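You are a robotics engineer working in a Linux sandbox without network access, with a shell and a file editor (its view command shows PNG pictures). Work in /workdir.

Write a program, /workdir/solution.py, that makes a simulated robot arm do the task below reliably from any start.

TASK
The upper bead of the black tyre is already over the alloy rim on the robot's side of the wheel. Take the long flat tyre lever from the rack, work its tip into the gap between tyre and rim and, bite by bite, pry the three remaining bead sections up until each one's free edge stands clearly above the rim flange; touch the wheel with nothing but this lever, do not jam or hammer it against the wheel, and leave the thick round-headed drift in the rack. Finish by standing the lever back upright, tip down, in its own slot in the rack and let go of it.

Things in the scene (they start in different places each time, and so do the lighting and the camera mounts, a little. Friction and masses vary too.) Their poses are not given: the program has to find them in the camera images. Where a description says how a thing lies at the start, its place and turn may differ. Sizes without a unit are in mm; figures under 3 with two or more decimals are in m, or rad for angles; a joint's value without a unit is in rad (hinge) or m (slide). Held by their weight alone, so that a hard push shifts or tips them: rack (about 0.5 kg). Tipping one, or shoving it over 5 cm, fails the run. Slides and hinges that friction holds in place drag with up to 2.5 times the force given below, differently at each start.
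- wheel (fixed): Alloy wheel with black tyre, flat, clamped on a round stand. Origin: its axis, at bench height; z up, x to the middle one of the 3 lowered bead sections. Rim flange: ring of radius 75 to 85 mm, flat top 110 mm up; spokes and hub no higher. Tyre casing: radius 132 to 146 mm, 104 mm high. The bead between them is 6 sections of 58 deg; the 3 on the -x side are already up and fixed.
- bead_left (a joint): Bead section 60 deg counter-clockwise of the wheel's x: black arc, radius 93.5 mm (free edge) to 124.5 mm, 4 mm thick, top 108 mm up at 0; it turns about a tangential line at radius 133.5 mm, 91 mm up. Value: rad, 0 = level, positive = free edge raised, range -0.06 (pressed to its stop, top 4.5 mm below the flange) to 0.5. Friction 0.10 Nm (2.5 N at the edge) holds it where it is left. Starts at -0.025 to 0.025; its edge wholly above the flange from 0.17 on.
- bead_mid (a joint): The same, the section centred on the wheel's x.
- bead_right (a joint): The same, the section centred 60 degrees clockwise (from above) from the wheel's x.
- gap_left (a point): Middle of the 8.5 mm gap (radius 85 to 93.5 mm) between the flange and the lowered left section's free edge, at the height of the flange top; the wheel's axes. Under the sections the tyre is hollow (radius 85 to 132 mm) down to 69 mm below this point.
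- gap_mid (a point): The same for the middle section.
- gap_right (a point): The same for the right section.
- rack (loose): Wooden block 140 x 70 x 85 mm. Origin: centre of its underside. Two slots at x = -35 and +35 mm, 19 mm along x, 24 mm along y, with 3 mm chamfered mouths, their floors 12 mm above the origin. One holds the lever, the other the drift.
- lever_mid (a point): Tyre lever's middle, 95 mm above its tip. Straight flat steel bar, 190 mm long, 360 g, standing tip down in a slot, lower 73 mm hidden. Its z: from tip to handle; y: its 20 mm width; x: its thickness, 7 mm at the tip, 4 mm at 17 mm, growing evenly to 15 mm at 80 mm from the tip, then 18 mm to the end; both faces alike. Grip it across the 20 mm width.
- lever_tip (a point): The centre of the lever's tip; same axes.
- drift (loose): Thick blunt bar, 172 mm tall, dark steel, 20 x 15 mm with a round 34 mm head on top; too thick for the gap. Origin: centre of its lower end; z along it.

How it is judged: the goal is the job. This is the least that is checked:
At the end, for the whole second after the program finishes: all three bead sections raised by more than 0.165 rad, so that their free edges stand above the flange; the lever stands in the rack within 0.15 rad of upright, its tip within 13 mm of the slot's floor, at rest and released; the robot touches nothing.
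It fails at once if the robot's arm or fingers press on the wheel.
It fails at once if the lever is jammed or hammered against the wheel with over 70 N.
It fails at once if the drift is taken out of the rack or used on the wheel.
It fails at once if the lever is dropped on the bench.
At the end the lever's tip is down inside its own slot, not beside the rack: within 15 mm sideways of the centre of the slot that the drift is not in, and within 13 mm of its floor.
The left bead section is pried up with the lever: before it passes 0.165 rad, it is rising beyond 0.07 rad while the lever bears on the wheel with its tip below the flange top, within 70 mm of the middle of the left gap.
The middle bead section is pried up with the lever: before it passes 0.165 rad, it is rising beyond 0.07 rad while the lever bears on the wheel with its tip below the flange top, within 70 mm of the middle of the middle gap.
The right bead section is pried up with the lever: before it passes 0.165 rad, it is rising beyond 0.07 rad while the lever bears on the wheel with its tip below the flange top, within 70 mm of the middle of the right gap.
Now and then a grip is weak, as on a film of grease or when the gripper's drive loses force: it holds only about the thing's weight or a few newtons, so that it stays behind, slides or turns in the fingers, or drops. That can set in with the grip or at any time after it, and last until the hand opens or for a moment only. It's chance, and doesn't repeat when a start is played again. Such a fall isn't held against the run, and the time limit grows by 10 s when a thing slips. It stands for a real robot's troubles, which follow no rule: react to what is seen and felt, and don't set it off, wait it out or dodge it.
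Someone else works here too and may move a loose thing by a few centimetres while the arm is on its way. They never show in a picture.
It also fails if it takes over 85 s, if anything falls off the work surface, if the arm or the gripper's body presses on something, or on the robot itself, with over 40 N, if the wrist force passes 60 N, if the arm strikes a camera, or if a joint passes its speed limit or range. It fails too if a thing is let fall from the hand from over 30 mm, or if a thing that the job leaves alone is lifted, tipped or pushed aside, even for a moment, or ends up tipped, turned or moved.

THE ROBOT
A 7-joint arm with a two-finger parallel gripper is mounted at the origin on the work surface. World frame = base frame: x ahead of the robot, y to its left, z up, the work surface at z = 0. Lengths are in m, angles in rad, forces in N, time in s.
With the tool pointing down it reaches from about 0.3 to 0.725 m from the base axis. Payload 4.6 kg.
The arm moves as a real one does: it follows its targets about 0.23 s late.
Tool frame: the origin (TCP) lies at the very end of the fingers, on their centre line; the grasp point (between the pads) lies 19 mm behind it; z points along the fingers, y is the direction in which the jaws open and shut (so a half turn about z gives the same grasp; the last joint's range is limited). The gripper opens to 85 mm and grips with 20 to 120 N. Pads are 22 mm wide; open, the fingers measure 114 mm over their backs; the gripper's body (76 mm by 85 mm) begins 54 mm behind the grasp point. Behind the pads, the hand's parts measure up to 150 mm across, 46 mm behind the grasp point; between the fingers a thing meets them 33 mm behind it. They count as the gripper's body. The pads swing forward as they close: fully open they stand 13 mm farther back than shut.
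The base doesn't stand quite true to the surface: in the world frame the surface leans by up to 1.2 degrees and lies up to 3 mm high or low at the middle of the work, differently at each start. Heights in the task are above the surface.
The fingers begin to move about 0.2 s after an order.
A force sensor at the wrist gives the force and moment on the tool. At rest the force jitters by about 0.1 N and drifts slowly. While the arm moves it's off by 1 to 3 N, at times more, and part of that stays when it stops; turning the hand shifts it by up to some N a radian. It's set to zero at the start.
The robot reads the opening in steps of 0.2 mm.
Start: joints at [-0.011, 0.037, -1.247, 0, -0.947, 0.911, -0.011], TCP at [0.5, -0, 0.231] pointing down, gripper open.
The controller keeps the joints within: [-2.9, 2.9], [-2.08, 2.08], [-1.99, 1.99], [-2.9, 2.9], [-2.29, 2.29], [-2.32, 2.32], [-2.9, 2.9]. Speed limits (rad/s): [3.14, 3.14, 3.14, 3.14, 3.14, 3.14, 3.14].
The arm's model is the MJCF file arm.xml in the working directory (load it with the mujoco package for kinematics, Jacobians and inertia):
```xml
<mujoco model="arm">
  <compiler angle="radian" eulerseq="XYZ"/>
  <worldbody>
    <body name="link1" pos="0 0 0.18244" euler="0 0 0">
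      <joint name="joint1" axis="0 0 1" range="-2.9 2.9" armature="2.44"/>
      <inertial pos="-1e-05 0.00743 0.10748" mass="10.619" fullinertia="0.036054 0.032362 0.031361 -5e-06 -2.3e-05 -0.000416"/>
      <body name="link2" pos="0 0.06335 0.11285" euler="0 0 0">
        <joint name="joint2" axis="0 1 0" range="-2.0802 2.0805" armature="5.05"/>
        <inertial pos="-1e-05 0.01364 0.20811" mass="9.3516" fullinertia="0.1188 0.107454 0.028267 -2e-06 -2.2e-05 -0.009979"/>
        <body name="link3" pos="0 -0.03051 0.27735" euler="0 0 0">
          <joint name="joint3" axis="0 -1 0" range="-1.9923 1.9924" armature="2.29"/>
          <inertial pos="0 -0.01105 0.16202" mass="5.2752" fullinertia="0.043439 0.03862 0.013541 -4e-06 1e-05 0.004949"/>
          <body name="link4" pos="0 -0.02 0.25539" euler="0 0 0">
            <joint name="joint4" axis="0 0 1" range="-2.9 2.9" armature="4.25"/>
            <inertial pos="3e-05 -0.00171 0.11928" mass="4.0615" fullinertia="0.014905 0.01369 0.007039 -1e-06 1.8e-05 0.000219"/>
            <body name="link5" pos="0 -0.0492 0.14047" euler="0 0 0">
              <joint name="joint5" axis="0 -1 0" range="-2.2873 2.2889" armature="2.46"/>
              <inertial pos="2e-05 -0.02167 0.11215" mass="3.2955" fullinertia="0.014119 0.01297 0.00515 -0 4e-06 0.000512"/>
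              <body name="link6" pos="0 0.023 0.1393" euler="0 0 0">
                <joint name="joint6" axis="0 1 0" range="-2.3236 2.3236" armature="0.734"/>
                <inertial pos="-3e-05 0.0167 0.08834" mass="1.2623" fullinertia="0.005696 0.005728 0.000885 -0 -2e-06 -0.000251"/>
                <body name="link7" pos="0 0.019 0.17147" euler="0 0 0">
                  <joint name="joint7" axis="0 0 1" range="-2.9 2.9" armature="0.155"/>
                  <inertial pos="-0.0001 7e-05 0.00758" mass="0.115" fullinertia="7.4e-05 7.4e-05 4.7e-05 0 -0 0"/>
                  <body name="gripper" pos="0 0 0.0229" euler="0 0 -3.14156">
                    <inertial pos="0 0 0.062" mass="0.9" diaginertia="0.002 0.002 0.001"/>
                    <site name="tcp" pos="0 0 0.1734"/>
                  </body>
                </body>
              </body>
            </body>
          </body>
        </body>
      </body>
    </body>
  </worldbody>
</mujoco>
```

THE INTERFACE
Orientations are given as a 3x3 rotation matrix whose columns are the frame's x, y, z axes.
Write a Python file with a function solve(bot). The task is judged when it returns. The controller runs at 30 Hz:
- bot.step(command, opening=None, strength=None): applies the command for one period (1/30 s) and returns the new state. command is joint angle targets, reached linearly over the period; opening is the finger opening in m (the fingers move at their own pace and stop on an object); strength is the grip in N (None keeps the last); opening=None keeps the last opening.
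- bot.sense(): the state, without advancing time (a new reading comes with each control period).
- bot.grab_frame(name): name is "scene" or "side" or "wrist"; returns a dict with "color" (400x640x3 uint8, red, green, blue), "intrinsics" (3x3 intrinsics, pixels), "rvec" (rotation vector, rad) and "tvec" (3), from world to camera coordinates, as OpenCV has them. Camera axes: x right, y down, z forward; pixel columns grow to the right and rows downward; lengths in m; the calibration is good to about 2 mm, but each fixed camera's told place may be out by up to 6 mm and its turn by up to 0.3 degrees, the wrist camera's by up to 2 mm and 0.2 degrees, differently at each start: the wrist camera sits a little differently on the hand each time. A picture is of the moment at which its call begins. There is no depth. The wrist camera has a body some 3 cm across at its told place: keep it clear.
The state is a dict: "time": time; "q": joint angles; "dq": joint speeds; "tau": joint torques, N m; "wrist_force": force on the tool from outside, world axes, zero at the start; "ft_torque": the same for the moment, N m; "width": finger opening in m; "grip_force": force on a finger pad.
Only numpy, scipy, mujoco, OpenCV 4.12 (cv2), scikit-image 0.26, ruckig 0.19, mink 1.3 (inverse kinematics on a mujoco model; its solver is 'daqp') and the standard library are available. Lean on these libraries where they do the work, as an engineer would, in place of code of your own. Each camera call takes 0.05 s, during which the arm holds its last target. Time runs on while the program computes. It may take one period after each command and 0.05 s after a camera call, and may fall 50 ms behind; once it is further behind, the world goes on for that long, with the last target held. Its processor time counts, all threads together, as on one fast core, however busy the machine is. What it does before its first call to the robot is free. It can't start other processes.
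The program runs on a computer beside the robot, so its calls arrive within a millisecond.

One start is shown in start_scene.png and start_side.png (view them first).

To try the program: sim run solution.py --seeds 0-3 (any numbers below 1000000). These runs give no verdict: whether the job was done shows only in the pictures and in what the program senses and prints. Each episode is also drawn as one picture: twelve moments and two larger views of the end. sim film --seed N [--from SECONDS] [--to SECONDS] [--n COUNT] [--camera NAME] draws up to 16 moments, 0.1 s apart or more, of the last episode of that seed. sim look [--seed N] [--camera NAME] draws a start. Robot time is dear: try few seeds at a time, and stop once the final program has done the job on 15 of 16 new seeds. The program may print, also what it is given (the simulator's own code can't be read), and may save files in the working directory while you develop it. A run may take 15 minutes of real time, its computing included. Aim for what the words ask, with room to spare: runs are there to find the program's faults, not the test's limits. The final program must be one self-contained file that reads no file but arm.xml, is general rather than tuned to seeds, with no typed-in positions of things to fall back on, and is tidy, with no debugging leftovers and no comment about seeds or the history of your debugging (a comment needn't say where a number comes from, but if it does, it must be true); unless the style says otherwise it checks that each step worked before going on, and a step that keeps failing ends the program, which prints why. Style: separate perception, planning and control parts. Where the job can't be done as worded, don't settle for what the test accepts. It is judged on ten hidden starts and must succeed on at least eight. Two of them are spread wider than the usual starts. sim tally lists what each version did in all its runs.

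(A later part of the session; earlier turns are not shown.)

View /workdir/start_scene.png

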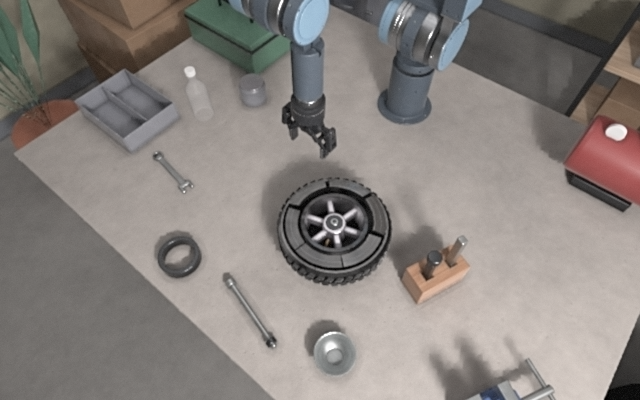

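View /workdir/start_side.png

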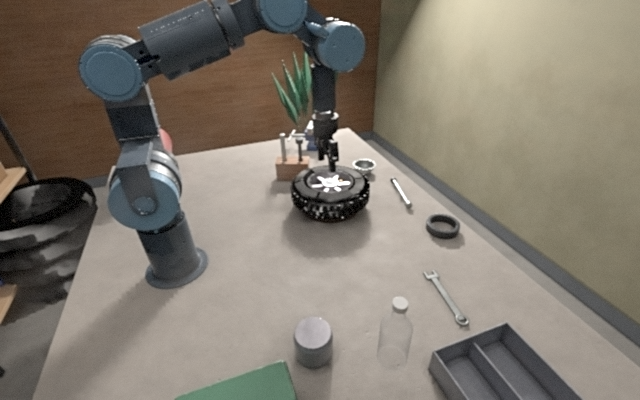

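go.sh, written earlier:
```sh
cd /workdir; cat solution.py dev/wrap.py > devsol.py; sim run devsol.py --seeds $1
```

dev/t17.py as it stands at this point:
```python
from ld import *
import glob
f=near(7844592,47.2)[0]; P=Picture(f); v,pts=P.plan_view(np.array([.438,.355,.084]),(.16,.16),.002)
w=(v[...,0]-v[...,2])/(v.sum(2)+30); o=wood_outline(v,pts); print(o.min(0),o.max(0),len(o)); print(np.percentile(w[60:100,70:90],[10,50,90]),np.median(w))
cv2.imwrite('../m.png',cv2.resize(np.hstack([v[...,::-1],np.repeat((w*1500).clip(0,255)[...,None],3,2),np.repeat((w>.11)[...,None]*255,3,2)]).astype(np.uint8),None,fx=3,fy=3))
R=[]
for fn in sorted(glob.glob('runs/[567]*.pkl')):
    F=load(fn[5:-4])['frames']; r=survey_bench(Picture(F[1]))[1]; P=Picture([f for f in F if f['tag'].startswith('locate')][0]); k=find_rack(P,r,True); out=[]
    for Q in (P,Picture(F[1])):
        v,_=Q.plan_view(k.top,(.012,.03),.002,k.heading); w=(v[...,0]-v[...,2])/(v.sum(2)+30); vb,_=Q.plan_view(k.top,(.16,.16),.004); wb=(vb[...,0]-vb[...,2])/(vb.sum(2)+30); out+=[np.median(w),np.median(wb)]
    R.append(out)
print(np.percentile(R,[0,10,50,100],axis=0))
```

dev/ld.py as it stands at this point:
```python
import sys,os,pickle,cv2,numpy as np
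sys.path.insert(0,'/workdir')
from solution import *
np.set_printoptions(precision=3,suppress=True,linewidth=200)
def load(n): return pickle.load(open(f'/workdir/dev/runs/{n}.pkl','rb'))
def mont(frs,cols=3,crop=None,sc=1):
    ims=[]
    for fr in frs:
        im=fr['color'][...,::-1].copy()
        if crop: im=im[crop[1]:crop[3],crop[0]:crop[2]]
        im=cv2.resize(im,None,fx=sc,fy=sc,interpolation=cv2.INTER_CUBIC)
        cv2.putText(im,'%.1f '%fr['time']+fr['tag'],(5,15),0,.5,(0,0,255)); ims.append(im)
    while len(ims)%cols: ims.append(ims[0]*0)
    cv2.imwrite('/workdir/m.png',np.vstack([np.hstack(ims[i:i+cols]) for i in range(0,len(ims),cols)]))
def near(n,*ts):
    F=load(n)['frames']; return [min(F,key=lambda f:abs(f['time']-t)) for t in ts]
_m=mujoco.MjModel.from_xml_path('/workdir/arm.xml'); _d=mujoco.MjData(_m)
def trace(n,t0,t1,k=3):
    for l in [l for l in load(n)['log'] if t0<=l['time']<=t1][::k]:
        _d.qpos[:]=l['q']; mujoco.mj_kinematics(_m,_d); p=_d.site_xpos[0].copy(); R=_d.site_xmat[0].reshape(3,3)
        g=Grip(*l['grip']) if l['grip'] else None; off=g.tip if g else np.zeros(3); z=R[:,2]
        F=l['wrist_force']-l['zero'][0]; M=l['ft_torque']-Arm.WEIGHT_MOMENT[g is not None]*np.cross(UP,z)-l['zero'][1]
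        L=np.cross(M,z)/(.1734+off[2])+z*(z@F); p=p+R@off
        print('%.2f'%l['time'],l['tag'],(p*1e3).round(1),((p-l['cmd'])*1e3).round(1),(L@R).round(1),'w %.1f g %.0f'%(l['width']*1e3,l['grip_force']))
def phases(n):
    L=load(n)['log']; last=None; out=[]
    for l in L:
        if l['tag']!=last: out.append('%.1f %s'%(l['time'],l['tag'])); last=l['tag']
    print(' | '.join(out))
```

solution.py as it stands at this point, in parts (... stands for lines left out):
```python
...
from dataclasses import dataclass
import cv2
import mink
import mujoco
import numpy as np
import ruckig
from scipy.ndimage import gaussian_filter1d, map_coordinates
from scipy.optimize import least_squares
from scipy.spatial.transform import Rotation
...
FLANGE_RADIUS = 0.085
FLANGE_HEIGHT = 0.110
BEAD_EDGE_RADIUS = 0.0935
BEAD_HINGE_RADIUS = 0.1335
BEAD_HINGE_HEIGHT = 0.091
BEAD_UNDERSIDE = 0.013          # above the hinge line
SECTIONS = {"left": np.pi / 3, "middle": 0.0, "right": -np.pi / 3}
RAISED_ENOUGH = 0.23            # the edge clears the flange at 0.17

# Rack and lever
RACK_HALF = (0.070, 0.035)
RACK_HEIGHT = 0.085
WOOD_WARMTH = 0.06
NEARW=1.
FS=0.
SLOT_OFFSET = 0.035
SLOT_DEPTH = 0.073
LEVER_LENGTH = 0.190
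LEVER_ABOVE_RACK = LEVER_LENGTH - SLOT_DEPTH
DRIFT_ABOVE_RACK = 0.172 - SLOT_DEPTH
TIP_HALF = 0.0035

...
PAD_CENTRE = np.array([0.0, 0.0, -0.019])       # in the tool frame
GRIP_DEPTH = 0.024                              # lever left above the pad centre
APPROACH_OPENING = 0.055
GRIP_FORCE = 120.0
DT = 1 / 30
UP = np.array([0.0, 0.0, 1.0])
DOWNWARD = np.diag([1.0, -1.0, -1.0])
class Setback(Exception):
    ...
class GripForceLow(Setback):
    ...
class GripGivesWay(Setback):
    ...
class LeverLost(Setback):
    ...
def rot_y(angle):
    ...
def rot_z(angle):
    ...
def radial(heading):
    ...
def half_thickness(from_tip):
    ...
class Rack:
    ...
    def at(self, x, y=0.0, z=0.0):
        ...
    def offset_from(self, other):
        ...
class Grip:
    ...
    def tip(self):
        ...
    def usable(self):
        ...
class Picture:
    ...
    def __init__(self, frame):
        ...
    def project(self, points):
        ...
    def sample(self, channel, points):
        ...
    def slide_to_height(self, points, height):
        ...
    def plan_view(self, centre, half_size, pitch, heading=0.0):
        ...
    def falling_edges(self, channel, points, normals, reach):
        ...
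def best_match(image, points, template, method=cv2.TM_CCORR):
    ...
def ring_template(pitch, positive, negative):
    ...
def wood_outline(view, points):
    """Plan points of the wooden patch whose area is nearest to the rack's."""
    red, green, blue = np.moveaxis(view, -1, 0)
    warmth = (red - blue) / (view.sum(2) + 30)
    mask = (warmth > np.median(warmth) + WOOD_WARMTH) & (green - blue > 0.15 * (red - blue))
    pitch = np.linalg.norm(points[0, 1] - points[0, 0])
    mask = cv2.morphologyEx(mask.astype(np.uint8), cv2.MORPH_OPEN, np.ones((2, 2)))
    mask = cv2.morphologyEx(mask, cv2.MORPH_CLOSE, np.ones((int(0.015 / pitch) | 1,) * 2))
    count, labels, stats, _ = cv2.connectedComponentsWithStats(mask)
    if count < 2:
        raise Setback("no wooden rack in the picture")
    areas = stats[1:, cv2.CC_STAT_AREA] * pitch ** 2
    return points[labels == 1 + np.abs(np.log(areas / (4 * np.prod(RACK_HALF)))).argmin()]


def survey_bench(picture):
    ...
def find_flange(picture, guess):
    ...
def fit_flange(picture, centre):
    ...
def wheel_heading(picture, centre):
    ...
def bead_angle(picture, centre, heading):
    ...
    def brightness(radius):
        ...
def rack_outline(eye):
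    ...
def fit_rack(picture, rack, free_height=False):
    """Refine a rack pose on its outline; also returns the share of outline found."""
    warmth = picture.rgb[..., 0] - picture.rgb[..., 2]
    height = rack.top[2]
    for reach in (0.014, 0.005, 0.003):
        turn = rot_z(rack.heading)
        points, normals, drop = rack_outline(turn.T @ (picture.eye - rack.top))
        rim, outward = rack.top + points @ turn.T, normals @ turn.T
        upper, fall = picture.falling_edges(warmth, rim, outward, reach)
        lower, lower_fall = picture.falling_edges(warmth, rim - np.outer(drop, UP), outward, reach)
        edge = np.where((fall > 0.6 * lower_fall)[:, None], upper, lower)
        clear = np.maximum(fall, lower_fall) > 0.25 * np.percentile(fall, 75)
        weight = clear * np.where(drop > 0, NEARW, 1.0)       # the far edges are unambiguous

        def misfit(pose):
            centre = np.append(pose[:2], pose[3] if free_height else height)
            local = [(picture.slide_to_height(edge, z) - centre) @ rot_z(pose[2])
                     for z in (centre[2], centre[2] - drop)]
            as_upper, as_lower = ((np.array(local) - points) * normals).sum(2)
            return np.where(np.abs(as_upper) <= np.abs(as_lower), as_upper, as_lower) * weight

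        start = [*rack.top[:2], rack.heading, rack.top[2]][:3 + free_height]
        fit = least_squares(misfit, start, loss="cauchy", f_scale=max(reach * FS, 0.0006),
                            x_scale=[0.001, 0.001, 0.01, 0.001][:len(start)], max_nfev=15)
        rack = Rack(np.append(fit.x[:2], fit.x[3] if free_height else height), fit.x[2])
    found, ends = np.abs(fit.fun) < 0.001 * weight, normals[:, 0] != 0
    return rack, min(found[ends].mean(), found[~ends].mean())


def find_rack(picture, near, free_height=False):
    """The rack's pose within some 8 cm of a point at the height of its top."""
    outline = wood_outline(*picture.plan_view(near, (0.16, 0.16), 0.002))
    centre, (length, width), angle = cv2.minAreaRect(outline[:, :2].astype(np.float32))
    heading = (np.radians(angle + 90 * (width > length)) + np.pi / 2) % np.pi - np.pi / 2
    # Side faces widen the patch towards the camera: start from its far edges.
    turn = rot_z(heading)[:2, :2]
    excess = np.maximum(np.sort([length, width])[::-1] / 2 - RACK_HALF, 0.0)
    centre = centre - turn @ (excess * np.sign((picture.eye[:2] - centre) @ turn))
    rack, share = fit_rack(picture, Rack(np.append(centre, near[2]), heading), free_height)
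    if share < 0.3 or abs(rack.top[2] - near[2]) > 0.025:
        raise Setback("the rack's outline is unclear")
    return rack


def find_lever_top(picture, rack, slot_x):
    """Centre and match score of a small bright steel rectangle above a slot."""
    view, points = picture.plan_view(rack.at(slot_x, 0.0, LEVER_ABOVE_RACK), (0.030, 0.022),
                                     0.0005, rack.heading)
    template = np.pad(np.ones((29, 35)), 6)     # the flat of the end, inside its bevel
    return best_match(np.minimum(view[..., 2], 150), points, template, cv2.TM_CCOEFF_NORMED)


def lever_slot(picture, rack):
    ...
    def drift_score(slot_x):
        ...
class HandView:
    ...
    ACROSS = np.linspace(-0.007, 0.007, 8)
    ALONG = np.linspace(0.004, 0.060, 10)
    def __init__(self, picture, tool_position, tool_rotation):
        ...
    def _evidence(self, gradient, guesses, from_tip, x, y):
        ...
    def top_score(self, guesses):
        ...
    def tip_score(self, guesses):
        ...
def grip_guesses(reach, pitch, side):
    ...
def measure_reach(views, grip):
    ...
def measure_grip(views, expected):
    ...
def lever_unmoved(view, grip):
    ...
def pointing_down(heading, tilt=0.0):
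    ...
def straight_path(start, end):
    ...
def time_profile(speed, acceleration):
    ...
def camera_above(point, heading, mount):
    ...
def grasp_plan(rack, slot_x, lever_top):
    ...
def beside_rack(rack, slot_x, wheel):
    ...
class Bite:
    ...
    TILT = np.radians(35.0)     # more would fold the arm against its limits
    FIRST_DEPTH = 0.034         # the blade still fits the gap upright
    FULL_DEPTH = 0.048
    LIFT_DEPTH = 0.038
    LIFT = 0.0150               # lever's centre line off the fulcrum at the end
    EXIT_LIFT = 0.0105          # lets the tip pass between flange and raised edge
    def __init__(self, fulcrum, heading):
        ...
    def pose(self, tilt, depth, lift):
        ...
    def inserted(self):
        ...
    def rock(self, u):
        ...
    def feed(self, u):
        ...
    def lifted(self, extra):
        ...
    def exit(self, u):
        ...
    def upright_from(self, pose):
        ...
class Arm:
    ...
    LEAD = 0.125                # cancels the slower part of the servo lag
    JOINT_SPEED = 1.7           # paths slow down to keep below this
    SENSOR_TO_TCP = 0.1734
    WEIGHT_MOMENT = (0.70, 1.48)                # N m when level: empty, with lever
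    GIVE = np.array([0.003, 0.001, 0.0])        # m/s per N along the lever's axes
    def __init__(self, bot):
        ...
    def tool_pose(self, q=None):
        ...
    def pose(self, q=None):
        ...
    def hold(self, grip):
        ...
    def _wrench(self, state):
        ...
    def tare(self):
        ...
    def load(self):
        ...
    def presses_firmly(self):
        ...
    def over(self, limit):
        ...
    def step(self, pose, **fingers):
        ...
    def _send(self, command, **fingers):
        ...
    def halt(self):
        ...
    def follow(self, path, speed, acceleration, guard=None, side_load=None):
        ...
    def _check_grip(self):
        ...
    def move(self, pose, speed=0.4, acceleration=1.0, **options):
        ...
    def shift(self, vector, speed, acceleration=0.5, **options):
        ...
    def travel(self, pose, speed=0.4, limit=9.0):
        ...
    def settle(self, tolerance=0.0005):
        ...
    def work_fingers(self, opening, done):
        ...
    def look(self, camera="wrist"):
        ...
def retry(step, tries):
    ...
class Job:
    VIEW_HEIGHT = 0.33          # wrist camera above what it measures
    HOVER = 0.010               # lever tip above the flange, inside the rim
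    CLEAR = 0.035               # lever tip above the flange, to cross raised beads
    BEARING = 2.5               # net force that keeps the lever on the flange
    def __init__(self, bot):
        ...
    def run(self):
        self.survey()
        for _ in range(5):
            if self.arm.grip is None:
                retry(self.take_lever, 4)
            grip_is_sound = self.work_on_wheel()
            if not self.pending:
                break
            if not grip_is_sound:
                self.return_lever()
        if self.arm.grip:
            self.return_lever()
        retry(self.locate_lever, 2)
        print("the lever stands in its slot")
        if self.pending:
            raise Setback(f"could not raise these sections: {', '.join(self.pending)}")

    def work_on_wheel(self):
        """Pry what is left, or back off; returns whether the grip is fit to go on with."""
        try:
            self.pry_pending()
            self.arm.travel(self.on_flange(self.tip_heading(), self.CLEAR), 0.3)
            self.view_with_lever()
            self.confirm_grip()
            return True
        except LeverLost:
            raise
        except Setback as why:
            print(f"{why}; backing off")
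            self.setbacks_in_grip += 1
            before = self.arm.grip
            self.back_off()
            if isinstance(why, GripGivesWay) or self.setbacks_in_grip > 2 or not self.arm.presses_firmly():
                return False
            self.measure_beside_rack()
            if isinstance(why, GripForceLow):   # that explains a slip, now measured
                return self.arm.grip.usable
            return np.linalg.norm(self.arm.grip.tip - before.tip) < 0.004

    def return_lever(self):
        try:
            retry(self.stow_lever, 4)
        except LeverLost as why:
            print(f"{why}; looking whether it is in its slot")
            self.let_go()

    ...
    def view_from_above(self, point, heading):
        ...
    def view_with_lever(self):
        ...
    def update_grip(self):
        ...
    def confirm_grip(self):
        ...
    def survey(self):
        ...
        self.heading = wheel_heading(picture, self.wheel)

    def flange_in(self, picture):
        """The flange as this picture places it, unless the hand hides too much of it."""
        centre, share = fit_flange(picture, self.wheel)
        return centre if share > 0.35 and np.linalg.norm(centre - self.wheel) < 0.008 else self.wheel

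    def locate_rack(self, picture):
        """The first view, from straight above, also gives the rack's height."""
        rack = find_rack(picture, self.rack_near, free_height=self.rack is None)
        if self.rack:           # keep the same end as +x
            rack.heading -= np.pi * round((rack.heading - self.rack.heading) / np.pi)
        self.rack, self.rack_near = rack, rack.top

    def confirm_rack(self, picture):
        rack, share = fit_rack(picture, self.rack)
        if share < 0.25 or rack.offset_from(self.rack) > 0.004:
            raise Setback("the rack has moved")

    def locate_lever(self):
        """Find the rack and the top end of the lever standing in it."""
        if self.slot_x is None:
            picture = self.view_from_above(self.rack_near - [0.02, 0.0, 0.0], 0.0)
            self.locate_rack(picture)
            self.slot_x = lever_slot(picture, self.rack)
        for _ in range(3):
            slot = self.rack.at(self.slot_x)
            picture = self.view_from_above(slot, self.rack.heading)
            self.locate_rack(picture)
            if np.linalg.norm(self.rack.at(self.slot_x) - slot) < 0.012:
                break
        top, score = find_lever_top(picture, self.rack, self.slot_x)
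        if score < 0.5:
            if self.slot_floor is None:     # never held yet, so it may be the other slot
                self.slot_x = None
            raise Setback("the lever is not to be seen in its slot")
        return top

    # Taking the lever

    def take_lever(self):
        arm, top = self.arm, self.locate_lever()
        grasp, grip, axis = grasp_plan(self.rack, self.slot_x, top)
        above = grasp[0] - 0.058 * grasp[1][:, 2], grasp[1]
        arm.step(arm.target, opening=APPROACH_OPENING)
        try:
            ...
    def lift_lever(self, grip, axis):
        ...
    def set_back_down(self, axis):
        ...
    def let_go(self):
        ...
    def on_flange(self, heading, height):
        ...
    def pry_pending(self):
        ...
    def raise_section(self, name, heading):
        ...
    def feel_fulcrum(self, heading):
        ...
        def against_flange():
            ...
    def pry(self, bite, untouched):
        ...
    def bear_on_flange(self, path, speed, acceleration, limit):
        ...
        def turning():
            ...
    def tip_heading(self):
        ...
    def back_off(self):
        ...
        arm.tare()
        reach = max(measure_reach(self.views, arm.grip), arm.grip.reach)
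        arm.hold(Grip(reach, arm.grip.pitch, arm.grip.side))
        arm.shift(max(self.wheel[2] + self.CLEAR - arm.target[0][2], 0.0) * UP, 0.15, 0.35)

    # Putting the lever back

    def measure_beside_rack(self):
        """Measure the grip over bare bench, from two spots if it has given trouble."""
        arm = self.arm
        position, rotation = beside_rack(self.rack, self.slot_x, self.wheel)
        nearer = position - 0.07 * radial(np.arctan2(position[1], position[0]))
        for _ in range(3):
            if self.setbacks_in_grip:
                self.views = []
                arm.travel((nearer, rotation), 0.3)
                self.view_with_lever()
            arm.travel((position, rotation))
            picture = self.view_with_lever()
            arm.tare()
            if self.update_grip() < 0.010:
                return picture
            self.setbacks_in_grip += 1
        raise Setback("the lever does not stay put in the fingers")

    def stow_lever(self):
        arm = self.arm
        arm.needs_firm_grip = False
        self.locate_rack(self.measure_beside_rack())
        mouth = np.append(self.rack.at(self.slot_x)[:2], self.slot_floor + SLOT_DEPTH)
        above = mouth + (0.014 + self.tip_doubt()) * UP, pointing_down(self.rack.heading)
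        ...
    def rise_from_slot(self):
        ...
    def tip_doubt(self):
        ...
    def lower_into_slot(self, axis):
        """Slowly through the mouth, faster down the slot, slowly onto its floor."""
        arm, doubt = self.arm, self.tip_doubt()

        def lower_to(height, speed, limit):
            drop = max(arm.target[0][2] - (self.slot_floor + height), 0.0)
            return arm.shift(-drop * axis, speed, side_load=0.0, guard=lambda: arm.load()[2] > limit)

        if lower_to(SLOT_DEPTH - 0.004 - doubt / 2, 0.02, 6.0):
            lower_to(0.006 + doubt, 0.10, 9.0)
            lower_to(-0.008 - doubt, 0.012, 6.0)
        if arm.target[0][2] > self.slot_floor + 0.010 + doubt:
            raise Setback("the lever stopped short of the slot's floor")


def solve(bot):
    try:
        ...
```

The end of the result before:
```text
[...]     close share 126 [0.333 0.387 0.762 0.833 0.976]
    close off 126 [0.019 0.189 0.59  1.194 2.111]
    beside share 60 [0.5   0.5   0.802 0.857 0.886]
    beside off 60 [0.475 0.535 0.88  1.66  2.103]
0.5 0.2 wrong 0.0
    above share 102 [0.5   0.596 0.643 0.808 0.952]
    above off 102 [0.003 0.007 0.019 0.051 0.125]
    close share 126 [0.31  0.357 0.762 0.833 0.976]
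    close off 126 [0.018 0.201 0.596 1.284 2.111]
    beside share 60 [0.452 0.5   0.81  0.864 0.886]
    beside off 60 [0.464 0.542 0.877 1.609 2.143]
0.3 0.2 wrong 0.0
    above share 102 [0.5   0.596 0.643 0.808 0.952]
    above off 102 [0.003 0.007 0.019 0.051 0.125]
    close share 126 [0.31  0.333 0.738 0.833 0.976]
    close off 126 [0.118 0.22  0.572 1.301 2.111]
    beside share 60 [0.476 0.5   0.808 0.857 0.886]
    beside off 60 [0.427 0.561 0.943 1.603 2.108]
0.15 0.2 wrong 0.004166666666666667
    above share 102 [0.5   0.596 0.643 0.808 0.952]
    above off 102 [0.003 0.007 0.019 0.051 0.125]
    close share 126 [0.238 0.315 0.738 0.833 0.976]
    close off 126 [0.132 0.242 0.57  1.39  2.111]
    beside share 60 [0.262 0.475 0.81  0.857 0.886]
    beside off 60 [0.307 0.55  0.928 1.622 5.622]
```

```bash
cd /workdir && python - <<'E'
s=open('solution.py').read()
s=s.replace("WOOD_WARMTH = 0.06\nNEARW=1.\nFS=0.\n","")
s=s.replace("np.median(warmth) + WOOD_WARMTH","np.median(warmth) + 0.05")
s=s.replace("    for reach in (0.014, 0.005, 0.003):\n        turn = rot_z(rack.heading)","    for reach, near_weight in ((0.014, 0.4), (0.005, 0.4), (0.003, 1.0)):\n        turn = rot_z(rack.heading)")
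s=s.replace("np.where(drop > 0, NEARW, 1.0)       # the far edges are unambiguous","np.where(drop > 0, near_weight, 1.0)       # far edges are unambiguous")
s=s.replace("f_scale=max(reach * FS, 0.0006)","f_scale=0.2 * reach")
s=s.replace("found, ends = np.abs(fit.fun) < 0.001 * weight","found, ends = clear & (np.abs(fit.fun) < 0.001)")
a=s.index("def find_rack(");b=s.index("def find_lever_top(")
s=s[:a]+'''def rough_rack(picture, near):
    """The rack's pose from the wood's colour, within some 8 cm of a point on its top."""
    outline = wood_outline(*picture.plan_view(near, (0.16, 0.16), 0.002))
    centre, (length, width), angle = cv2.minAreaRect(outline[:, :2].astype(np.float32))
    heading = (np.radians(angle + 90 * (width > length)) + np.pi / 2) % np.pi - np.pi / 2
    # Side faces widen the patch towards the camera: start from its far edges.
    turn = rot_z(heading)[:2, :2]
    excess = np.maximum(np.sort([length, width])[::-1] / 2 - RACK_HALF, 0.0)
    centre = centre - turn @ (excess * np.sign((picture.eye[:2] - centre) @ turn))
    return Rack(np.append(centre, near[2]), heading)


def find_rack(picture, near, last_seen=None):
    """The rack's pose; the first view, from straight above, also gives its height."""
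    starts = [rough_rack(picture, near)] + ([last_seen] if last_seen else [])
    rack, share = max((fit_rack(picture, start, free_height=last_seen is None) for start in starts),
                      key=lambda fit: fit[1])
    if share < 0.3 or abs(rack.top[2] - near[2]) > 0.025 or np.linalg.norm(rack.top - near) > 0.12:
        raise Setback("the rack's outline is unclear")
    if last_seen:               # keep the same end as +x
        rack.heading -= np.pi * round((rack.heading - last_seen.heading) / np.pi)
    return rack


'''+s[b:]
a=s.index("    def locate_rack(");b=s.index("    def confirm_rack(")
s=s[:a]+'''    def locate_rack(self, picture):
        self.rack = find_rack(picture, self.rack_near, self.rack)
        self.rack_near = self.rack.top

'''+s[b:]
s=s.replace("if share < 0.25 or rack.offset_from","if share < 0.2 or rack.offset_from")
open('solution.py','w').write(s)
E
cd dev; cat > t21.py <<'E'
from ld import *
import glob,solution,collections,time,v_43c0 as old
runs=[load(fn[5:-4])['frames'] for fn in sorted(glob.glob('runs/[567]*.pkl'))]
st=collections.defaultdict(list); rng=np.random.default_rng(1)
for F in runs:
    f=[f for f in F if f['tag'].startswith('locate')][0]; rack=find_rack(Picture(f),survey_bench(Picture(F[1]))[1]); pt=''
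    st['first vs old'].append(np.linalg.norm(rack.top-old.find_rack(Picture(f),old.survey_bench(Picture(F[1]))[1],True).top)*1e3)
    for f in F[3:]:
        t=f['tag'].split(':')[0]; P=Picture(f); k=None
        if t=='locate_lever': rack=find_rack(P,rack.top,rack); k='above'
        elif t=='measure_beside_rack' or (t=='stow_lever' and pt not in('stow_lever','measure_beside_rack')): k='beside'
        elif t in('take_lever','stow_lever'): q,sh=fit_rack(P,rack); st['close share'].append(sh); st['close off'].append(q.offset_from(rack)*1e3)
        if k:
            t0=time.process_time(); q=find_rack(P,rack.top,rack); st['cpu'].append(time.process_time()-t0); st[k+' off'].append(q.offset_from(rack)*1e3); st[k+' share'].append(fit_rack(P,q)[1])
            for i in range(3):  # pretend it was last seen a few cm away
                o=Rack(rack.top+np.append(rng.uniform(-.04,.04,2),0),rack.heading+rng.uniform(-.3,.3)); st[k+' moved'].append(find_rack(P,o.top,o).offset_from(q)*1e3)
        pt=t
for k,v in st.items(): print('   ',k,len(v),np.percentile(v,[0,5,50,95,99,100]))
E
python t21.py; python - <<'E'
import sys; sys.path.insert(0,'/workdir/dev')
from ld import *
trace(7856316,51.8,53.6,2)
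E
```

```text
51.80 stow_lever:1021 [573.5 430.5  88.4] [-0.5 -0.5 -0.2] [-0.1  0.1  1. ] w 18.6 g 117
51.92 lower_to:1047 [573.9 431.5  88.3] [-0.2  0.6 -0.3] [ 0.   0.3 -0.7] w 18.6 g 117
51.98 lower_to:1047 [574.  431.5  88.5] [-0.   0.6  0.5] [ 0.   0.4 -0.6] w 18.6 g 117
52.05 lower_to:1047 [574.  431.5  88.4] [-0.1  0.5  1.7] [ 0.1  0.3 -1. ] w 18.6 g 117
52.12 lower_to:1047 [574.3 431.8  87.8] [0.3 0.8 2.4] [ 0.1  0.3 -1. ] w 18.6 g 117
52.18 lower_to:1047 [574.4 431.8  86.4] [0.4 0.8 2.4] [ 0.1  0.2 -0.6] w 18.6 g 117
52.25 lower_to:1047 [574.1 431.5  84.8] [0.1 0.5 2.2] [-0.   0.3 -0.7] w 18.6 g 117
52.32 lower_to:1047 [574.  431.3  83.4] [-0.   0.3  2. ] [ 0.   0.3 -0.6] w 18.6 g 117
52.38 lower_to:1047 [574.  431.2  82. ] [-0.   0.2  2. ] [ 0.   0.3 -0.7] w 18.6 g 117
52.45 lower_to:1047 [574.  431.1  80.6] [0.  0.1 1.9] [ 0.   0.3 -0.6] w 18.6 g 117
52.52 lower_to:1047 [574.  431.   79.2] [0.  0.1 1.9] [-0.   0.3 -0.7] w 18.6 g 117
52.58 lower_to:1047 [574.  431.   77.9] [0.  0.  1.9] [ 0.   0.3 -0.8] w 18.6 g 117
52.65 lower_to:1047 [574.  431.   76.5] [ 0.  -0.   1.9] [ 0.   0.3 -0.7] w 18.6 g 117
52.72 lower_to:1047 [574.  430.9  75.2] [ 0.  -0.   1.9] [ 0.   0.3 -0.7] w 18.6 g 117
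52.78 lower_to:1047 [574.  430.9  73.9] [ 0.  -0.   1.9] [ 0.   0.3 -1.1] w 18.6 g 117
52.85 lower_to:1047 [574.3 431.1  73. ] [ 0.1  0.1 -0.4] [-1.5  0.2 -1.7] w 18.6 g 118
52.92 rise_from_slot:1035 [573.7 430.6  72.1] [-0.3 -0.3 -1.5] [-0.5  0.3 -0.4] w 18.6 g 117
52.98 rise_from_slot:1035 [573.8 430.7  72.4] [-0.2 -0.3 -2.6] [-0.6  0.3 -0.8] w 18.6 g 117
53.05 rise_from_slot:1035 [573.7 430.7  73.1] [-0.2 -0.3 -5.3] [-0.4  0.3  0.1] w 18.6 g 117
53.12 rise_from_slot:1035 [573.2 430.3  76.1] [-0.7 -0.7 -7.8] [-0.1  0.4 -0.2] w 18.6 g 117
53.18 rise_from_slot:1035 [573.4 430.5  81.2] [-0.5 -0.5 -9.3] [-0.   0.3 -0.9] w 18.6 g 117
53.25 rise_from_slot:1035 [573.8 430.9  87.6] [-0.2 -0.1 -9.5] [ 0.   0.3 -0.2] w 18.6 g 117
53.32 rise_from_slot:1035 [574.  431.1  94.4] [ 0.   0.1 -9.4] [ 0.   0.3 -0.5] w 18.6 g 117
53.38 rise_from_slot:1035 [574.  431.2 101.2] [ 0.1  0.3 -9.2] [ 0.   0.3 -1. ] w 18.6 g 117
53.45 rise_from_slot:1035 [574.  431.3 107.9] [ 0.   0.3 -8.4] [-0.   0.3 -0.4] w 18.6 g 117
53.52 rise_from_slot:1035 [574.1 431.3 114.1] [ 0.1  0.4 -6.1] [ 0.   0.3 -1.2] w 18.6 g 117
53.58 rise_from_slot:1035 [574.2 431.4 118.8] [ 0.3  0.4 -3.1] [ 0.1  0.3 -1.4] w 18.6 g 117
Traceback (most recent call last):
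  File "/workdir/dev/t21.py", line 16, in <module>
    o=Rack(rack.top+np.append(rng.uniform(-.04,.04,2),0),rack.heading+rng.uniform(-.3,.3)); st[k+' moved'].append(find_rack(P,o.top,o).offset_from(q)*1e3)
                                                                                                                  ~~~~~~~~~^^^^^^^^^^^
  File "/workdir/solution.py", line 317, in find_rack
    raise Setback("the rack's outline is unclear")
solution.Setback: the rack's outline is unclear
```

```bash
cd /workdir/dev; python - <<'E'
s=open('t21.py').read()
s=s.replace("; st[k+' moved'].append(find_rack(P,o.top,o).offset_from(q)*1e3)","""
                try: e=find_rack(P,o.top,o).offset_from(q)*1e3
                except Setback: e=999
                st[k+' moved'].append(e)
                if e>2:
                    g=rough_rack(P,o.top); print(k,f['time'],e,(g.top-q.top)@rot_z(q.heading)*1e3,g.heading-q.heading,fit_rack(P,g)[1],fit_rack(P,q)[1])
                    v,pts=P.plan_view(o.top,(.16,.16),.002); ol=wood_outline(v,pts); m=v.copy(); ij=((ol-pts[0,0])[:,:2]/.002).round().astype(int); m[ij[:,0],ij[:,1],1]=255; ims.append(np.vstack([v,m])[...,::-1])""")
s=s.replace("st=coll","ims=[]; st=coll")+"if ims: cv2.imwrite('../m.png',cv2.resize(np.hstack(ims[:6]).astype(np.uint8),None,fx=2,fy=2))\n"
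open('t21.py','w').write(s)
E
python t21.py; python -c "
from ld import *
trace(7856316,52.75,52.95,1)"
```

View /workdir/m.png

```text
beside 25.2 999 [-17.24    3.146   0.   ] -0.010351252330867422 0.0 0.5
    first vs old 31 [0.004 0.006 0.034 0.1   0.12  0.129]
    cpu 162 [0.025 0.027 0.032 0.039 0.044 0.046]
    above off 102 [0.002 0.005 0.013 0.032 0.039 0.043]
    above share 102 [0.5   0.574 0.643 0.808 0.952 0.976]
    above moved 306 [0.001 0.004 0.015 0.037 0.261 1.086]
    close share 126 [0.333 0.5   0.738 0.833 0.946 0.976]
    close off 126 [0.14  0.252 0.65  1.202 1.854 2.091]
    beside off 60 [0.382 0.457 0.847 1.609 2.153 2.409]
    beside share 60 [0.476 0.5   0.81  0.857 0.88  0.886]
    beside moved 180 [  0.002   0.007   0.024   0.075   0.781 999.   ]
52.75 lower_to:1047 [574.  430.9  74.5] [ 0.  -0.   1.9] [ 0.   0.3 -0.6] w 18.6 g 117
52.78 lower_to:1047 [574.  430.9  73.9] [ 0.  -0.   1.9] [ 0.   0.3 -1.1] w 18.6 g 117
52.82 lower_to:1047 [574.2 431.   73.4] [0.2 0.  2.1] [ -0.1   1.  -10.3] w 18.6 g 118
52.85 lower_to:1047 [574.3 431.1  73. ] [ 0.1  0.1 -0.4] [-1.5  0.2 -1.7] w 18.6 g 118
52.88 rise_from_slot:1035 [574.  430.9  72.4] [-0.1 -0.1 -1.1] [-1.3  0.3  0.1] w 18.6 g 117
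52.92 rise_from_slot:1035 [573.7 430.6  72.1] [-0.3 -0.3 -1.5] [-0.5  0.3 -0.4] w 18.6 g 117
52.95 rise_from_slot:1035 [573.7 430.6  72.1] [-0.3 -0.3 -1.9] [-0.4  0.3 -0.6] w 18.6 g 117
```

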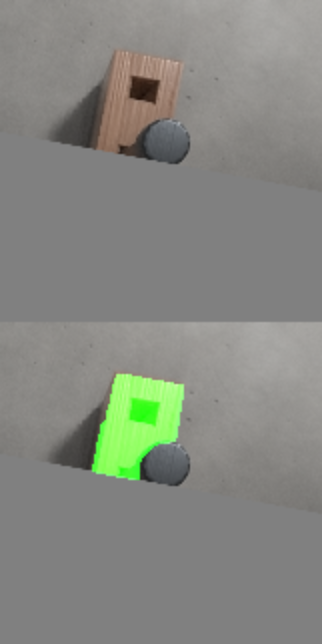

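```bash
cd /workdir && python - <<'E'
s=open('solution.py').read()
a=s.index("def rough_rack(");b=s.index("def find_rack(")
s=s[:a]+'''def rough_racks(picture, near):
    """Two guesses at the rack from the wood's colour, within some 8 cm of a point on its top.

    Side faces widen the patch and the hand may hide a part of it, so the guesses
    start from its far long edge and from each of its ends.
    """
    outline = wood_outline(*picture.plan_view(near, (0.16, 0.16), 0.002))
    centre, (length, width), angle = cv2.minAreaRect(outline[:, :2].astype(np.float32))
    heading = (np.radians(angle + 90 * (width > length)) + np.pi / 2) % np.pi - np.pi / 2
    patch = Rack(np.append(centre, near[2]), heading)
    along, across = np.sort([length, width])[::-1] / 2 - RACK_HALF
    far_side = np.sign((patch.top - picture.eye) @ radial(heading + np.pi / 2))
    return [Rack(patch.at(end * along, far_side * max(across, 0.0)), heading) for end in (-1, 1)]


'''+s[b:]
s=s.replace("starts = [rough_rack(picture, near)] + (","starts = rough_racks(picture, near) + (")
s=s.replace('''        if lower_to(SLOT_DEPTH - 0.004 - doubt / 2, 0.02, 6.0):
            lower_to(0.006 + doubt, 0.10, 9.0)
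            lower_to(-0.008 - doubt, 0.012, 6.0)
''','''        for _ in range(3):
            if lower_to(SLOT_DEPTH - 0.004 - doubt / 2, 0.02, 6.0):
                lower_to(0.006 + doubt, 0.10, 9.0)
                lower_to(-0.008 - doubt, 0.012, 6.0)
                break
            push = arm.load() * [1.0, 1.0, 0.0]         # the chamfer points the way in
            if np.linalg.norm(push) < 0.8:
                break
            arm.shift(0.002 * (axis + push / np.linalg.norm(push)), 0.03)
''')
open('solution.py','w').write(s)
E
cd dev; sed -i 's/g=rough_rack(P,o.top)/g=rough_racks(P,o.top)[0]/' t21.py; python t21.py
python - <<'E'
from ld import *
import glob
for fn in sorted(glob.glob('runs/[567]*.pkl')):
    L=load(fn[5:-4])['log']
    for a,b in zip(L,L[1:]):
        if a['tag'].startswith('lower_to') and b['tag'].startswith('rise_from'): print(fn); trace(fn[5:-4],a['time']-.11,a['time']+.04,1)
E
```

```text
    first vs old 31 [0.004 0.007 0.041 0.129 0.129 0.129]
    cpu 162 [0.038 0.04  0.046 0.056 0.061 0.063]
    above off 102 [0.003 0.005 0.015 0.033 0.047 0.059]
    above share 102 [0.5   0.574 0.643 0.808 0.929 0.976]
    above moved 306 [0.002 0.006 0.015 0.037 0.266 1.417]
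    close share 126 [0.31  0.5   0.738 0.833 0.946 0.976]
    close off 126 [0.145 0.276 0.65  1.183 1.847 2.084]
    beside off 60 [0.38  0.464 0.854 1.635 2.152 2.419]
    beside share 60 [0.476 0.5   0.81  0.857 0.88  0.886]
    beside moved 180 [0.004 0.008 0.024 0.121 0.522 1.762]
runs/7856316.pkl
52.75 lower_to:1047 [574.  430.9  74.5] [ 0.  -0.   1.9] [ 0.   0.3 -0.6] w 18.6 g 117
52.78 lower_to:1047 [574.  430.9  73.9] [ 0.  -0.   1.9] [ 0.   0.3 -1.1] w 18.6 g 117
52.82 lower_to:1047 [574.2 431.   73.4] [0.2 0.  2.1] [ -0.1   1.  -10.3] w 18.6 g 118
52.85 lower_to:1047 [574.3 431.1  73. ] [ 0.1  0.1 -0.4] [-1.5  0.2 -1.7] w 18.6 g 118
52.88 rise_from_slot:1035 [574.  430.9  72.4] [-0.1 -0.1 -1.1] [-1.3  0.3  0.1] w 18.6 g 117
runs/7856316.pkl
57.10 lower_to:1047 [575.5 431.2  73.6] [ 0.1 -0.   1.9] [ 0.   0.4 -1.1] w 18.6 g 117
57.13 lower_to:1047 [575.5 431.2  73. ] [ 0.1 -0.1  1.9] [ 0.   0.3 -0.8] w 18.6 g 117
57.17 lower_to:1047 [575.6 431.3  72.5] [0.2 0.  2. ] [  0.1   1.1 -15.6] w 18.6 g 119
57.20 lower_to:1047 [575.9 431.5  72.4] [ 0.3  0.2 -0. ] [ -1.    2.2 -14.9] w 18.6 g 119
57.23 rise_from_slot:1035 [576.  431.5  72.4] [ 0.6  0.4 -0. ] [ -1.4   2.3 -13. ] w 18.6 g 119
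```

```bash
cd /workdir/dev; python - <<'E'
from ld import *
phases(7856316)
D=load(7856316); L=D['log']; F=D['frames']
l=[l for l in L if l['tag'].startswith('lift_lever')][0]; print('floor',l['cmd'])
rack=find_rack(Picture([f for f in F if f['tag'].startswith('locate')][0]),survey_bench(Picture(F[1]))[1]); print(rack)
for f in F:
    if f['time']>48 and f['tag'].split(':')[0] in('measure_beside_rack','stow_lever','locate_lever'):
        q,sh=fit_rack(Picture(f),rack); print('%.1f'%f['time'],f['tag'],q.at(.035)*1e3,q.at(-.035)*1e3,'%.2f'%sh)
last=''
for l in L:
    if l['tag'].startswith('lower_to') and not last.startswith('lower_to'): print(l['time'],l['cmd']*1e3,l['grip'])
    last=l['tag']
E
```

```text
0.1 survey:765 | 1.1 locate_lever:789 | 3.2 locate_lever:794 | 3.8 take_lever:811 | 3.9 take_lever:815 | 4.6 take_lever:816 | 4.8 take_lever:815 | 5.5 take_lever:816 | 5.6 take_lever:819 | 6.0 lift_lever:835 | 6.3 set_back_down:848 | 6.8 lower_to:1047 | 8.0 let_go:863 | 8.5 let_go:866 | 9.2 let_go:867 | 9.2 locate_lever:794 | 10.2 take_lever:811 | 10.2 take_lever:815 | 10.9 take_lever:816 | 11.1 take_lever:815 | 11.9 take_lever:816 | 11.9 take_lever:819 | 12.4 lift_lever:835 | 13.5 lift_lever:836 | 13.6 pry_pending:878 | 14.3 pry_pending:879 | 14.4 pry_pending:881 | 15.8 pry_pending:882 | 15.9 raise_section:896 | 16.4 raise_section:897 | 16.4 feel_fulcrum:918 | 17.8 feel_fulcrum:925 | 18.1 feel_fulcrum:926 | 18.5 feel_fulcrum:927 | 18.5 feel_fulcrum:929 | 18.9 feel_fulcrum:938 | 19.8 pry:945 | 20.4 pry:946 | 21.4 bear_on_flange:966 | 24.1 pry:952 | 24.9 pry:956 | 26.0 raise_section:911 | 26.1 raise_section:896 | 27.4 raise_section:897 | 27.5 feel_fulcrum:918 | 28.8 feel_fulcrum:925 | 29.0 feel_fulcrum:926 | 29.4 feel_fulcrum:927 | 29.5 feel_fulcrum:929 | 29.9 feel_fulcrum:938 | 30.8 pry:945 | 31.3 pry:946 | 32.4 bear_on_flange:966 | 35.0 pry:952 | 35.9 pry:956 | 37.0 raise_section:911 | 37.1 raise_section:896 | 38.5 raise_section:897 | 38.6 feel_fulcrum:918 | 39.7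 feel_fulcrum:925 | 40.0 feel_fulcrum:926 | 40.4 feel_fulcrum:927 | 40.5 feel_fulcrum:929 | 40.8 feel_fulcrum:938 | 41.8 pry:945 | 42.3 pry:946 | 43.4 bear_on_flange:966 | 46.1 pry:952 | 47.0 pry:956 | 48.1 raise_section:911 | 48.2 work_on_wheel:710 | 49.2 work_on_wheel:711 | 49.4 measure_beside_rack:1006 | 51.0 measure_beside_rack:1007 | 51.1 stow_lever:1021 | 51.8 stow_lever:1022 | 51.9 lower_to:1047 | 52.9 rise_from_slot:1035 | 53.7 measure_beside_rack:1004 | 54.5 measure_beside_rack:1005 | 54.6 measure_beside_rack:1006 | 55.3 measure_beside_rack:1007 | 55.5 stow_lever:1021 | 56.2 stow_lever:1022 | 56.3 lower_to:1047 | 57.2 rise_from_slot:1035 | 58.1 measure_beside_rack:1004 | 58.9 measure_beside_rack:1005 | 59.0 measure_beside_rack:1006 | 59.7 measure_beside_rack:1007 | 59.8 stow_lever:1021 | 60.6 stow_lever:1022 | 60.7 lower_to:1047 | 63.5 let_go:863 | 63.9 let_go:866 | 64.5 let_go:867 | 64.6 locate_lever:794
floor [0.566 0.43  0.001]
Rack(top=array([0.534, 0.423, 0.076]), heading=np.float64(0.1703236851862704))
51.0 measure_beside_rack:1007 [569.38  430.073  75.775] [500.43  417.991  75.775] 0.45
51.8 stow_lever:1022 [569.75  429.98   75.775] [500.875 417.482  75.775] 0.45
54.5 measure_beside_rack:1005 [569.389 429.781  75.775] [500.48  417.475  75.775] 0.79
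55.4 measure_beside_rack:1007 [568.977 430.071  75.775] [500.03  417.974  75.775] 0.62
56.2 stow_lever:1022 [568.573 429.798  75.775] [499.706 417.255  75.775] 0.33
58.9 measure_beside_rack:1005 [569.487 429.714  75.775] [500.567 417.463  75.775] 0.81
59.7 measure_beside_rack:1007 [569.539 430.172  75.775] [500.599 418.04   75.775] 0.52
60.6 stow_lever:1022 [568.696 429.783  75.775] [499.822 417.277  75.775] 0.38
65.3 locate_lever:794 [568.427 429.749  75.775] [499.533 417.353  75.775] 0.62
6.7667 [565.013 428.855  -1.159] (np.float64(0.17299999999999968), np.float64(-0.058974358974359445), 0.0)
51.9167 [574.029 430.958  88.574] (np.float64(0.16819999999999977), np.float64(-0.07149999999999979), np.float64(0.0))
56.3 [575.438 431.237  87.014] (np.float64(0.16939999999999975), np.float64(-0.07249999999999979), np.float64(0.002))
60.6833 [569.658 430.139  86.624] (np.float64(0.16969999999999974), np.float64(-0.06849999999999978), np.float64(0.0))
```

```bash
cd /workdir && python - <<'E'
s=open('solution.py').read()
a=s.index("        for _ in range(3):\n            if lower_to(");b=s.index("        if arm.target[0][2] > self.slot_floor + 0.010")
s=s[:a]+'''        if lower_to(SLOT_DEPTH - 0.004 - doubt / 2, 0.02, 6.0):
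            lower_to(0.006 + doubt, 0.10, 9.0)
            lower_to(-0.008 - doubt, 0.012, 6.0)
'''+s[b:]
open('solution.py','w').write(s)
E
diff dev/v_43c0.py solution.py; awk 'length>110' solution.py; sh go.sh 2000,2008,2015
```

```text
174c174,175
<     mask = ((red - blue) > 0.11 * (view.sum(2) + 30)) & (green - blue > 0.15 * (red - blue))
---
>     warmth = (red - blue) / (view.sum(2) + 30)
>     mask = (warmth > np.median(warmth) + 0.05) & (green - blue > 0.15 * (red - blue))
273c274
<     for reach in (0.014, 0.005, 0.003):
---
>     for reach, near_weight in ((0.014, 0.4), (0.005, 0.4), (0.003, 1.0)):
280a282
>         weight = clear * np.where(drop > 0, near_weight, 1.0)       # far edges are unambiguous
287c289
<             return np.where(np.abs(as_upper) <= np.abs(as_lower), as_upper, as_lower) * clear
---
>             return np.where(np.abs(as_upper) <= np.abs(as_lower), as_upper, as_lower) * weight
290c292
<         fit = least_squares(misfit, start, loss="cauchy", f_scale=0.0006,
---
>         fit = least_squares(misfit, start, loss="cauchy", f_scale=0.2 * reach,
297,298c299,304
< def find_rack(picture, near, free_height=False):
<     """The rack's pose within some 8 cm of a point at the height of its top."""
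---
> def rough_racks(picture, near):
>     """Two guesses at the rack from the wood's colour, within some 8 cm of a point on its top.
> 
>     Side faces widen the patch and the hand may hide a part of it, so the guesses
>     start from its far long edge and from each of its ends.
>     """
302,307c308,319
<     # Side faces widen the patch towards the camera: start from its far edges.
<     turn = rot_z(heading)[:2, :2]
<     excess = np.maximum(np.sort([length, width])[::-1] / 2 - RACK_HALF, 0.0)
<     centre = centre - turn @ (excess * np.sign((picture.eye[:2] - centre) @ turn))
<     rack, share = fit_rack(picture, Rack(np.append(centre, near[2]), heading), free_height)
<     if share < 0.3 or abs(rack.top[2] - near[2]) > 0.025:
---
>     patch = Rack(np.append(centre, near[2]), heading)
>     along, across = np.sort([length, width])[::-1] / 2 - RACK_HALF
>     far_side = np.sign((patch.top - picture.eye) @ radial(heading + np.pi / 2))
>     return [Rack(patch.at(end * along, far_side * max(across, 0.0)), heading) for end in (-1, 1)]
> 
> 
> def find_rack(picture, near, last_seen=None):
>     """The rack's pose; the first view, from straight above, also gives its height."""
>     starts = rough_racks(picture, near) + ([last_seen] if last_seen else [])
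>     rack, share = max((fit_rack(picture, start, free_height=last_seen is None) for start in starts),
>                       key=lambda fit: fit[1])
>     if share < 0.3 or abs(rack.top[2] - near[2]) > 0.025 or np.linalg.norm(rack.top - near) > 0.12:
308a321,322
>     if last_seen:               # keep the same end as +x
>         rack.heading -= np.pi * round((rack.heading - last_seen.heading) / np.pi)
775,779c789,790
<         """The first view, from straight above, also gives the rack's height."""
<         rack = find_rack(picture, self.rack_near, free_height=self.rack is None)
<         if self.rack:           # keep the same end as +x
<             rack.heading -= np.pi * round((rack.heading - self.rack.heading) / np.pi)
<         self.rack, self.rack_near = rack, rack.top
---
>         self.rack = find_rack(picture, self.rack_near, self.rack)
>         self.rack_near = self.rack.top
783c794
<         if share < 0.25 or rack.offset_from(self.rack) > 0.004:
---
>         if share < 0.2 or rack.offset_from(self.rack) > 0.004:
seed 2000: ran (54.5 s)
  peaks (forces smoothed over 0.04 s; joint_speed as a share of its limit): {'wrist_N': 17.14, 'joint_speed': 0.59}
  printed:
    1.5   wheel [ 0.4957 -0.1261  0.1161] 0.02 rack [0.4589 0.3654]
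    10.4   grip 172.1 -0.035 2.0 (was 174.0 -0.012) n=3
    14.8   fulcrum r 83.6 dz -6.6
    21.4 left section raised to 0.31 rad
    26.6   fulcrum r 83.4 dz -5.7
    32.9 middle section raised to 0.28 rad
    38.0   fulcrum r 83.4 dz -4.2
    44.3 right section raised to 0.29 rad
    47.4   grip 172.1 -0.031 2.0 (was 172.1 -0.035) n=3
    53.1 the lever stands in its slot
    53.1 dev/runs/8362991.pkl given [1.0, 0.7, 1.5, 0.2, 0.3, 0.6]
seed 2008: ran (54.47 s)
  peaks (forces smoothed over 0.04 s; joint_speed as a share of its limit): {'wrist_N': 14.39, 'joint_speed': 0.56}
  printed:
    0.9   wheel [0.5666 0.0413 0.108 ] -0.08 rack [0.535  0.2857]
    6.6 the fingers have lost force; backing off
    9.2   grip 174.2 -0.051 1.0 (was 173.9 -0.055) n=2
    10.9   grip 174.2 -0.051 1.0 (was 174.2 -0.051) n=3
    14.4   fulcrum r 85.8 dz -2.5
    20.7 left section raised to 0.31 rad
    25.3   fulcrum r 85.4 dz -3.4
    31.7 middle section raised to 0.30 rad
    36.3   fulcrum r 85.1 dz -3.3
    42.6 right section raised to 0.28 rad
    45.8   grip 174.2 -0.051 1.0 (was 174.2 -0.051) n=2
    53.1 the lever stands in its slot
    53.1 dev/runs/8364579.pkl given [0.5, 0.5, 1.4, 0.4, 1.6, 0.9]
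seed 2015: ran (51.27 s)
  peaks (forces smoothed over 0.04 s; joint_speed as a share of its limit): {'wrist_N': 15.0, 'joint_speed': 0.59}
  printed:
    1.0   wheel [ 0.5664 -0.0207  0.1094] 0.22 rack [0.5497 0.4232]
    10.0   grip 167.9 -0.054 1.0 (was 168.2 -0.059) n=3
    13.7   fulcrum r 85.5 dz -3.0
    19.9 left section raised to 0.30 rad
    24.3   fulcrum r 86.1 dz -2.2
    30.6 middle section raised to 0.32 rad
    35.0   fulcrum r 85.4 dz -0.6
    41.2 right section raised to 0.33 rad
    44.1   grip 166.4 -0.052 1.0 (was 167.9 -0.054) n=3
    49.9 the lever stands in its slot
    49.9 dev/runs/8359264.pkl given [0.7, 0.6, 0.8, 0.4, 1.3, 0.4]
seed 2000 drawn, picture: /workdir/pics/film_69_2000.png
seed 2008 drawn, picture: /workdir/pics/film_69_2008.png
seed 2015 drawn, picture: /workdir/pics/film_69_2015.png
3 run
```

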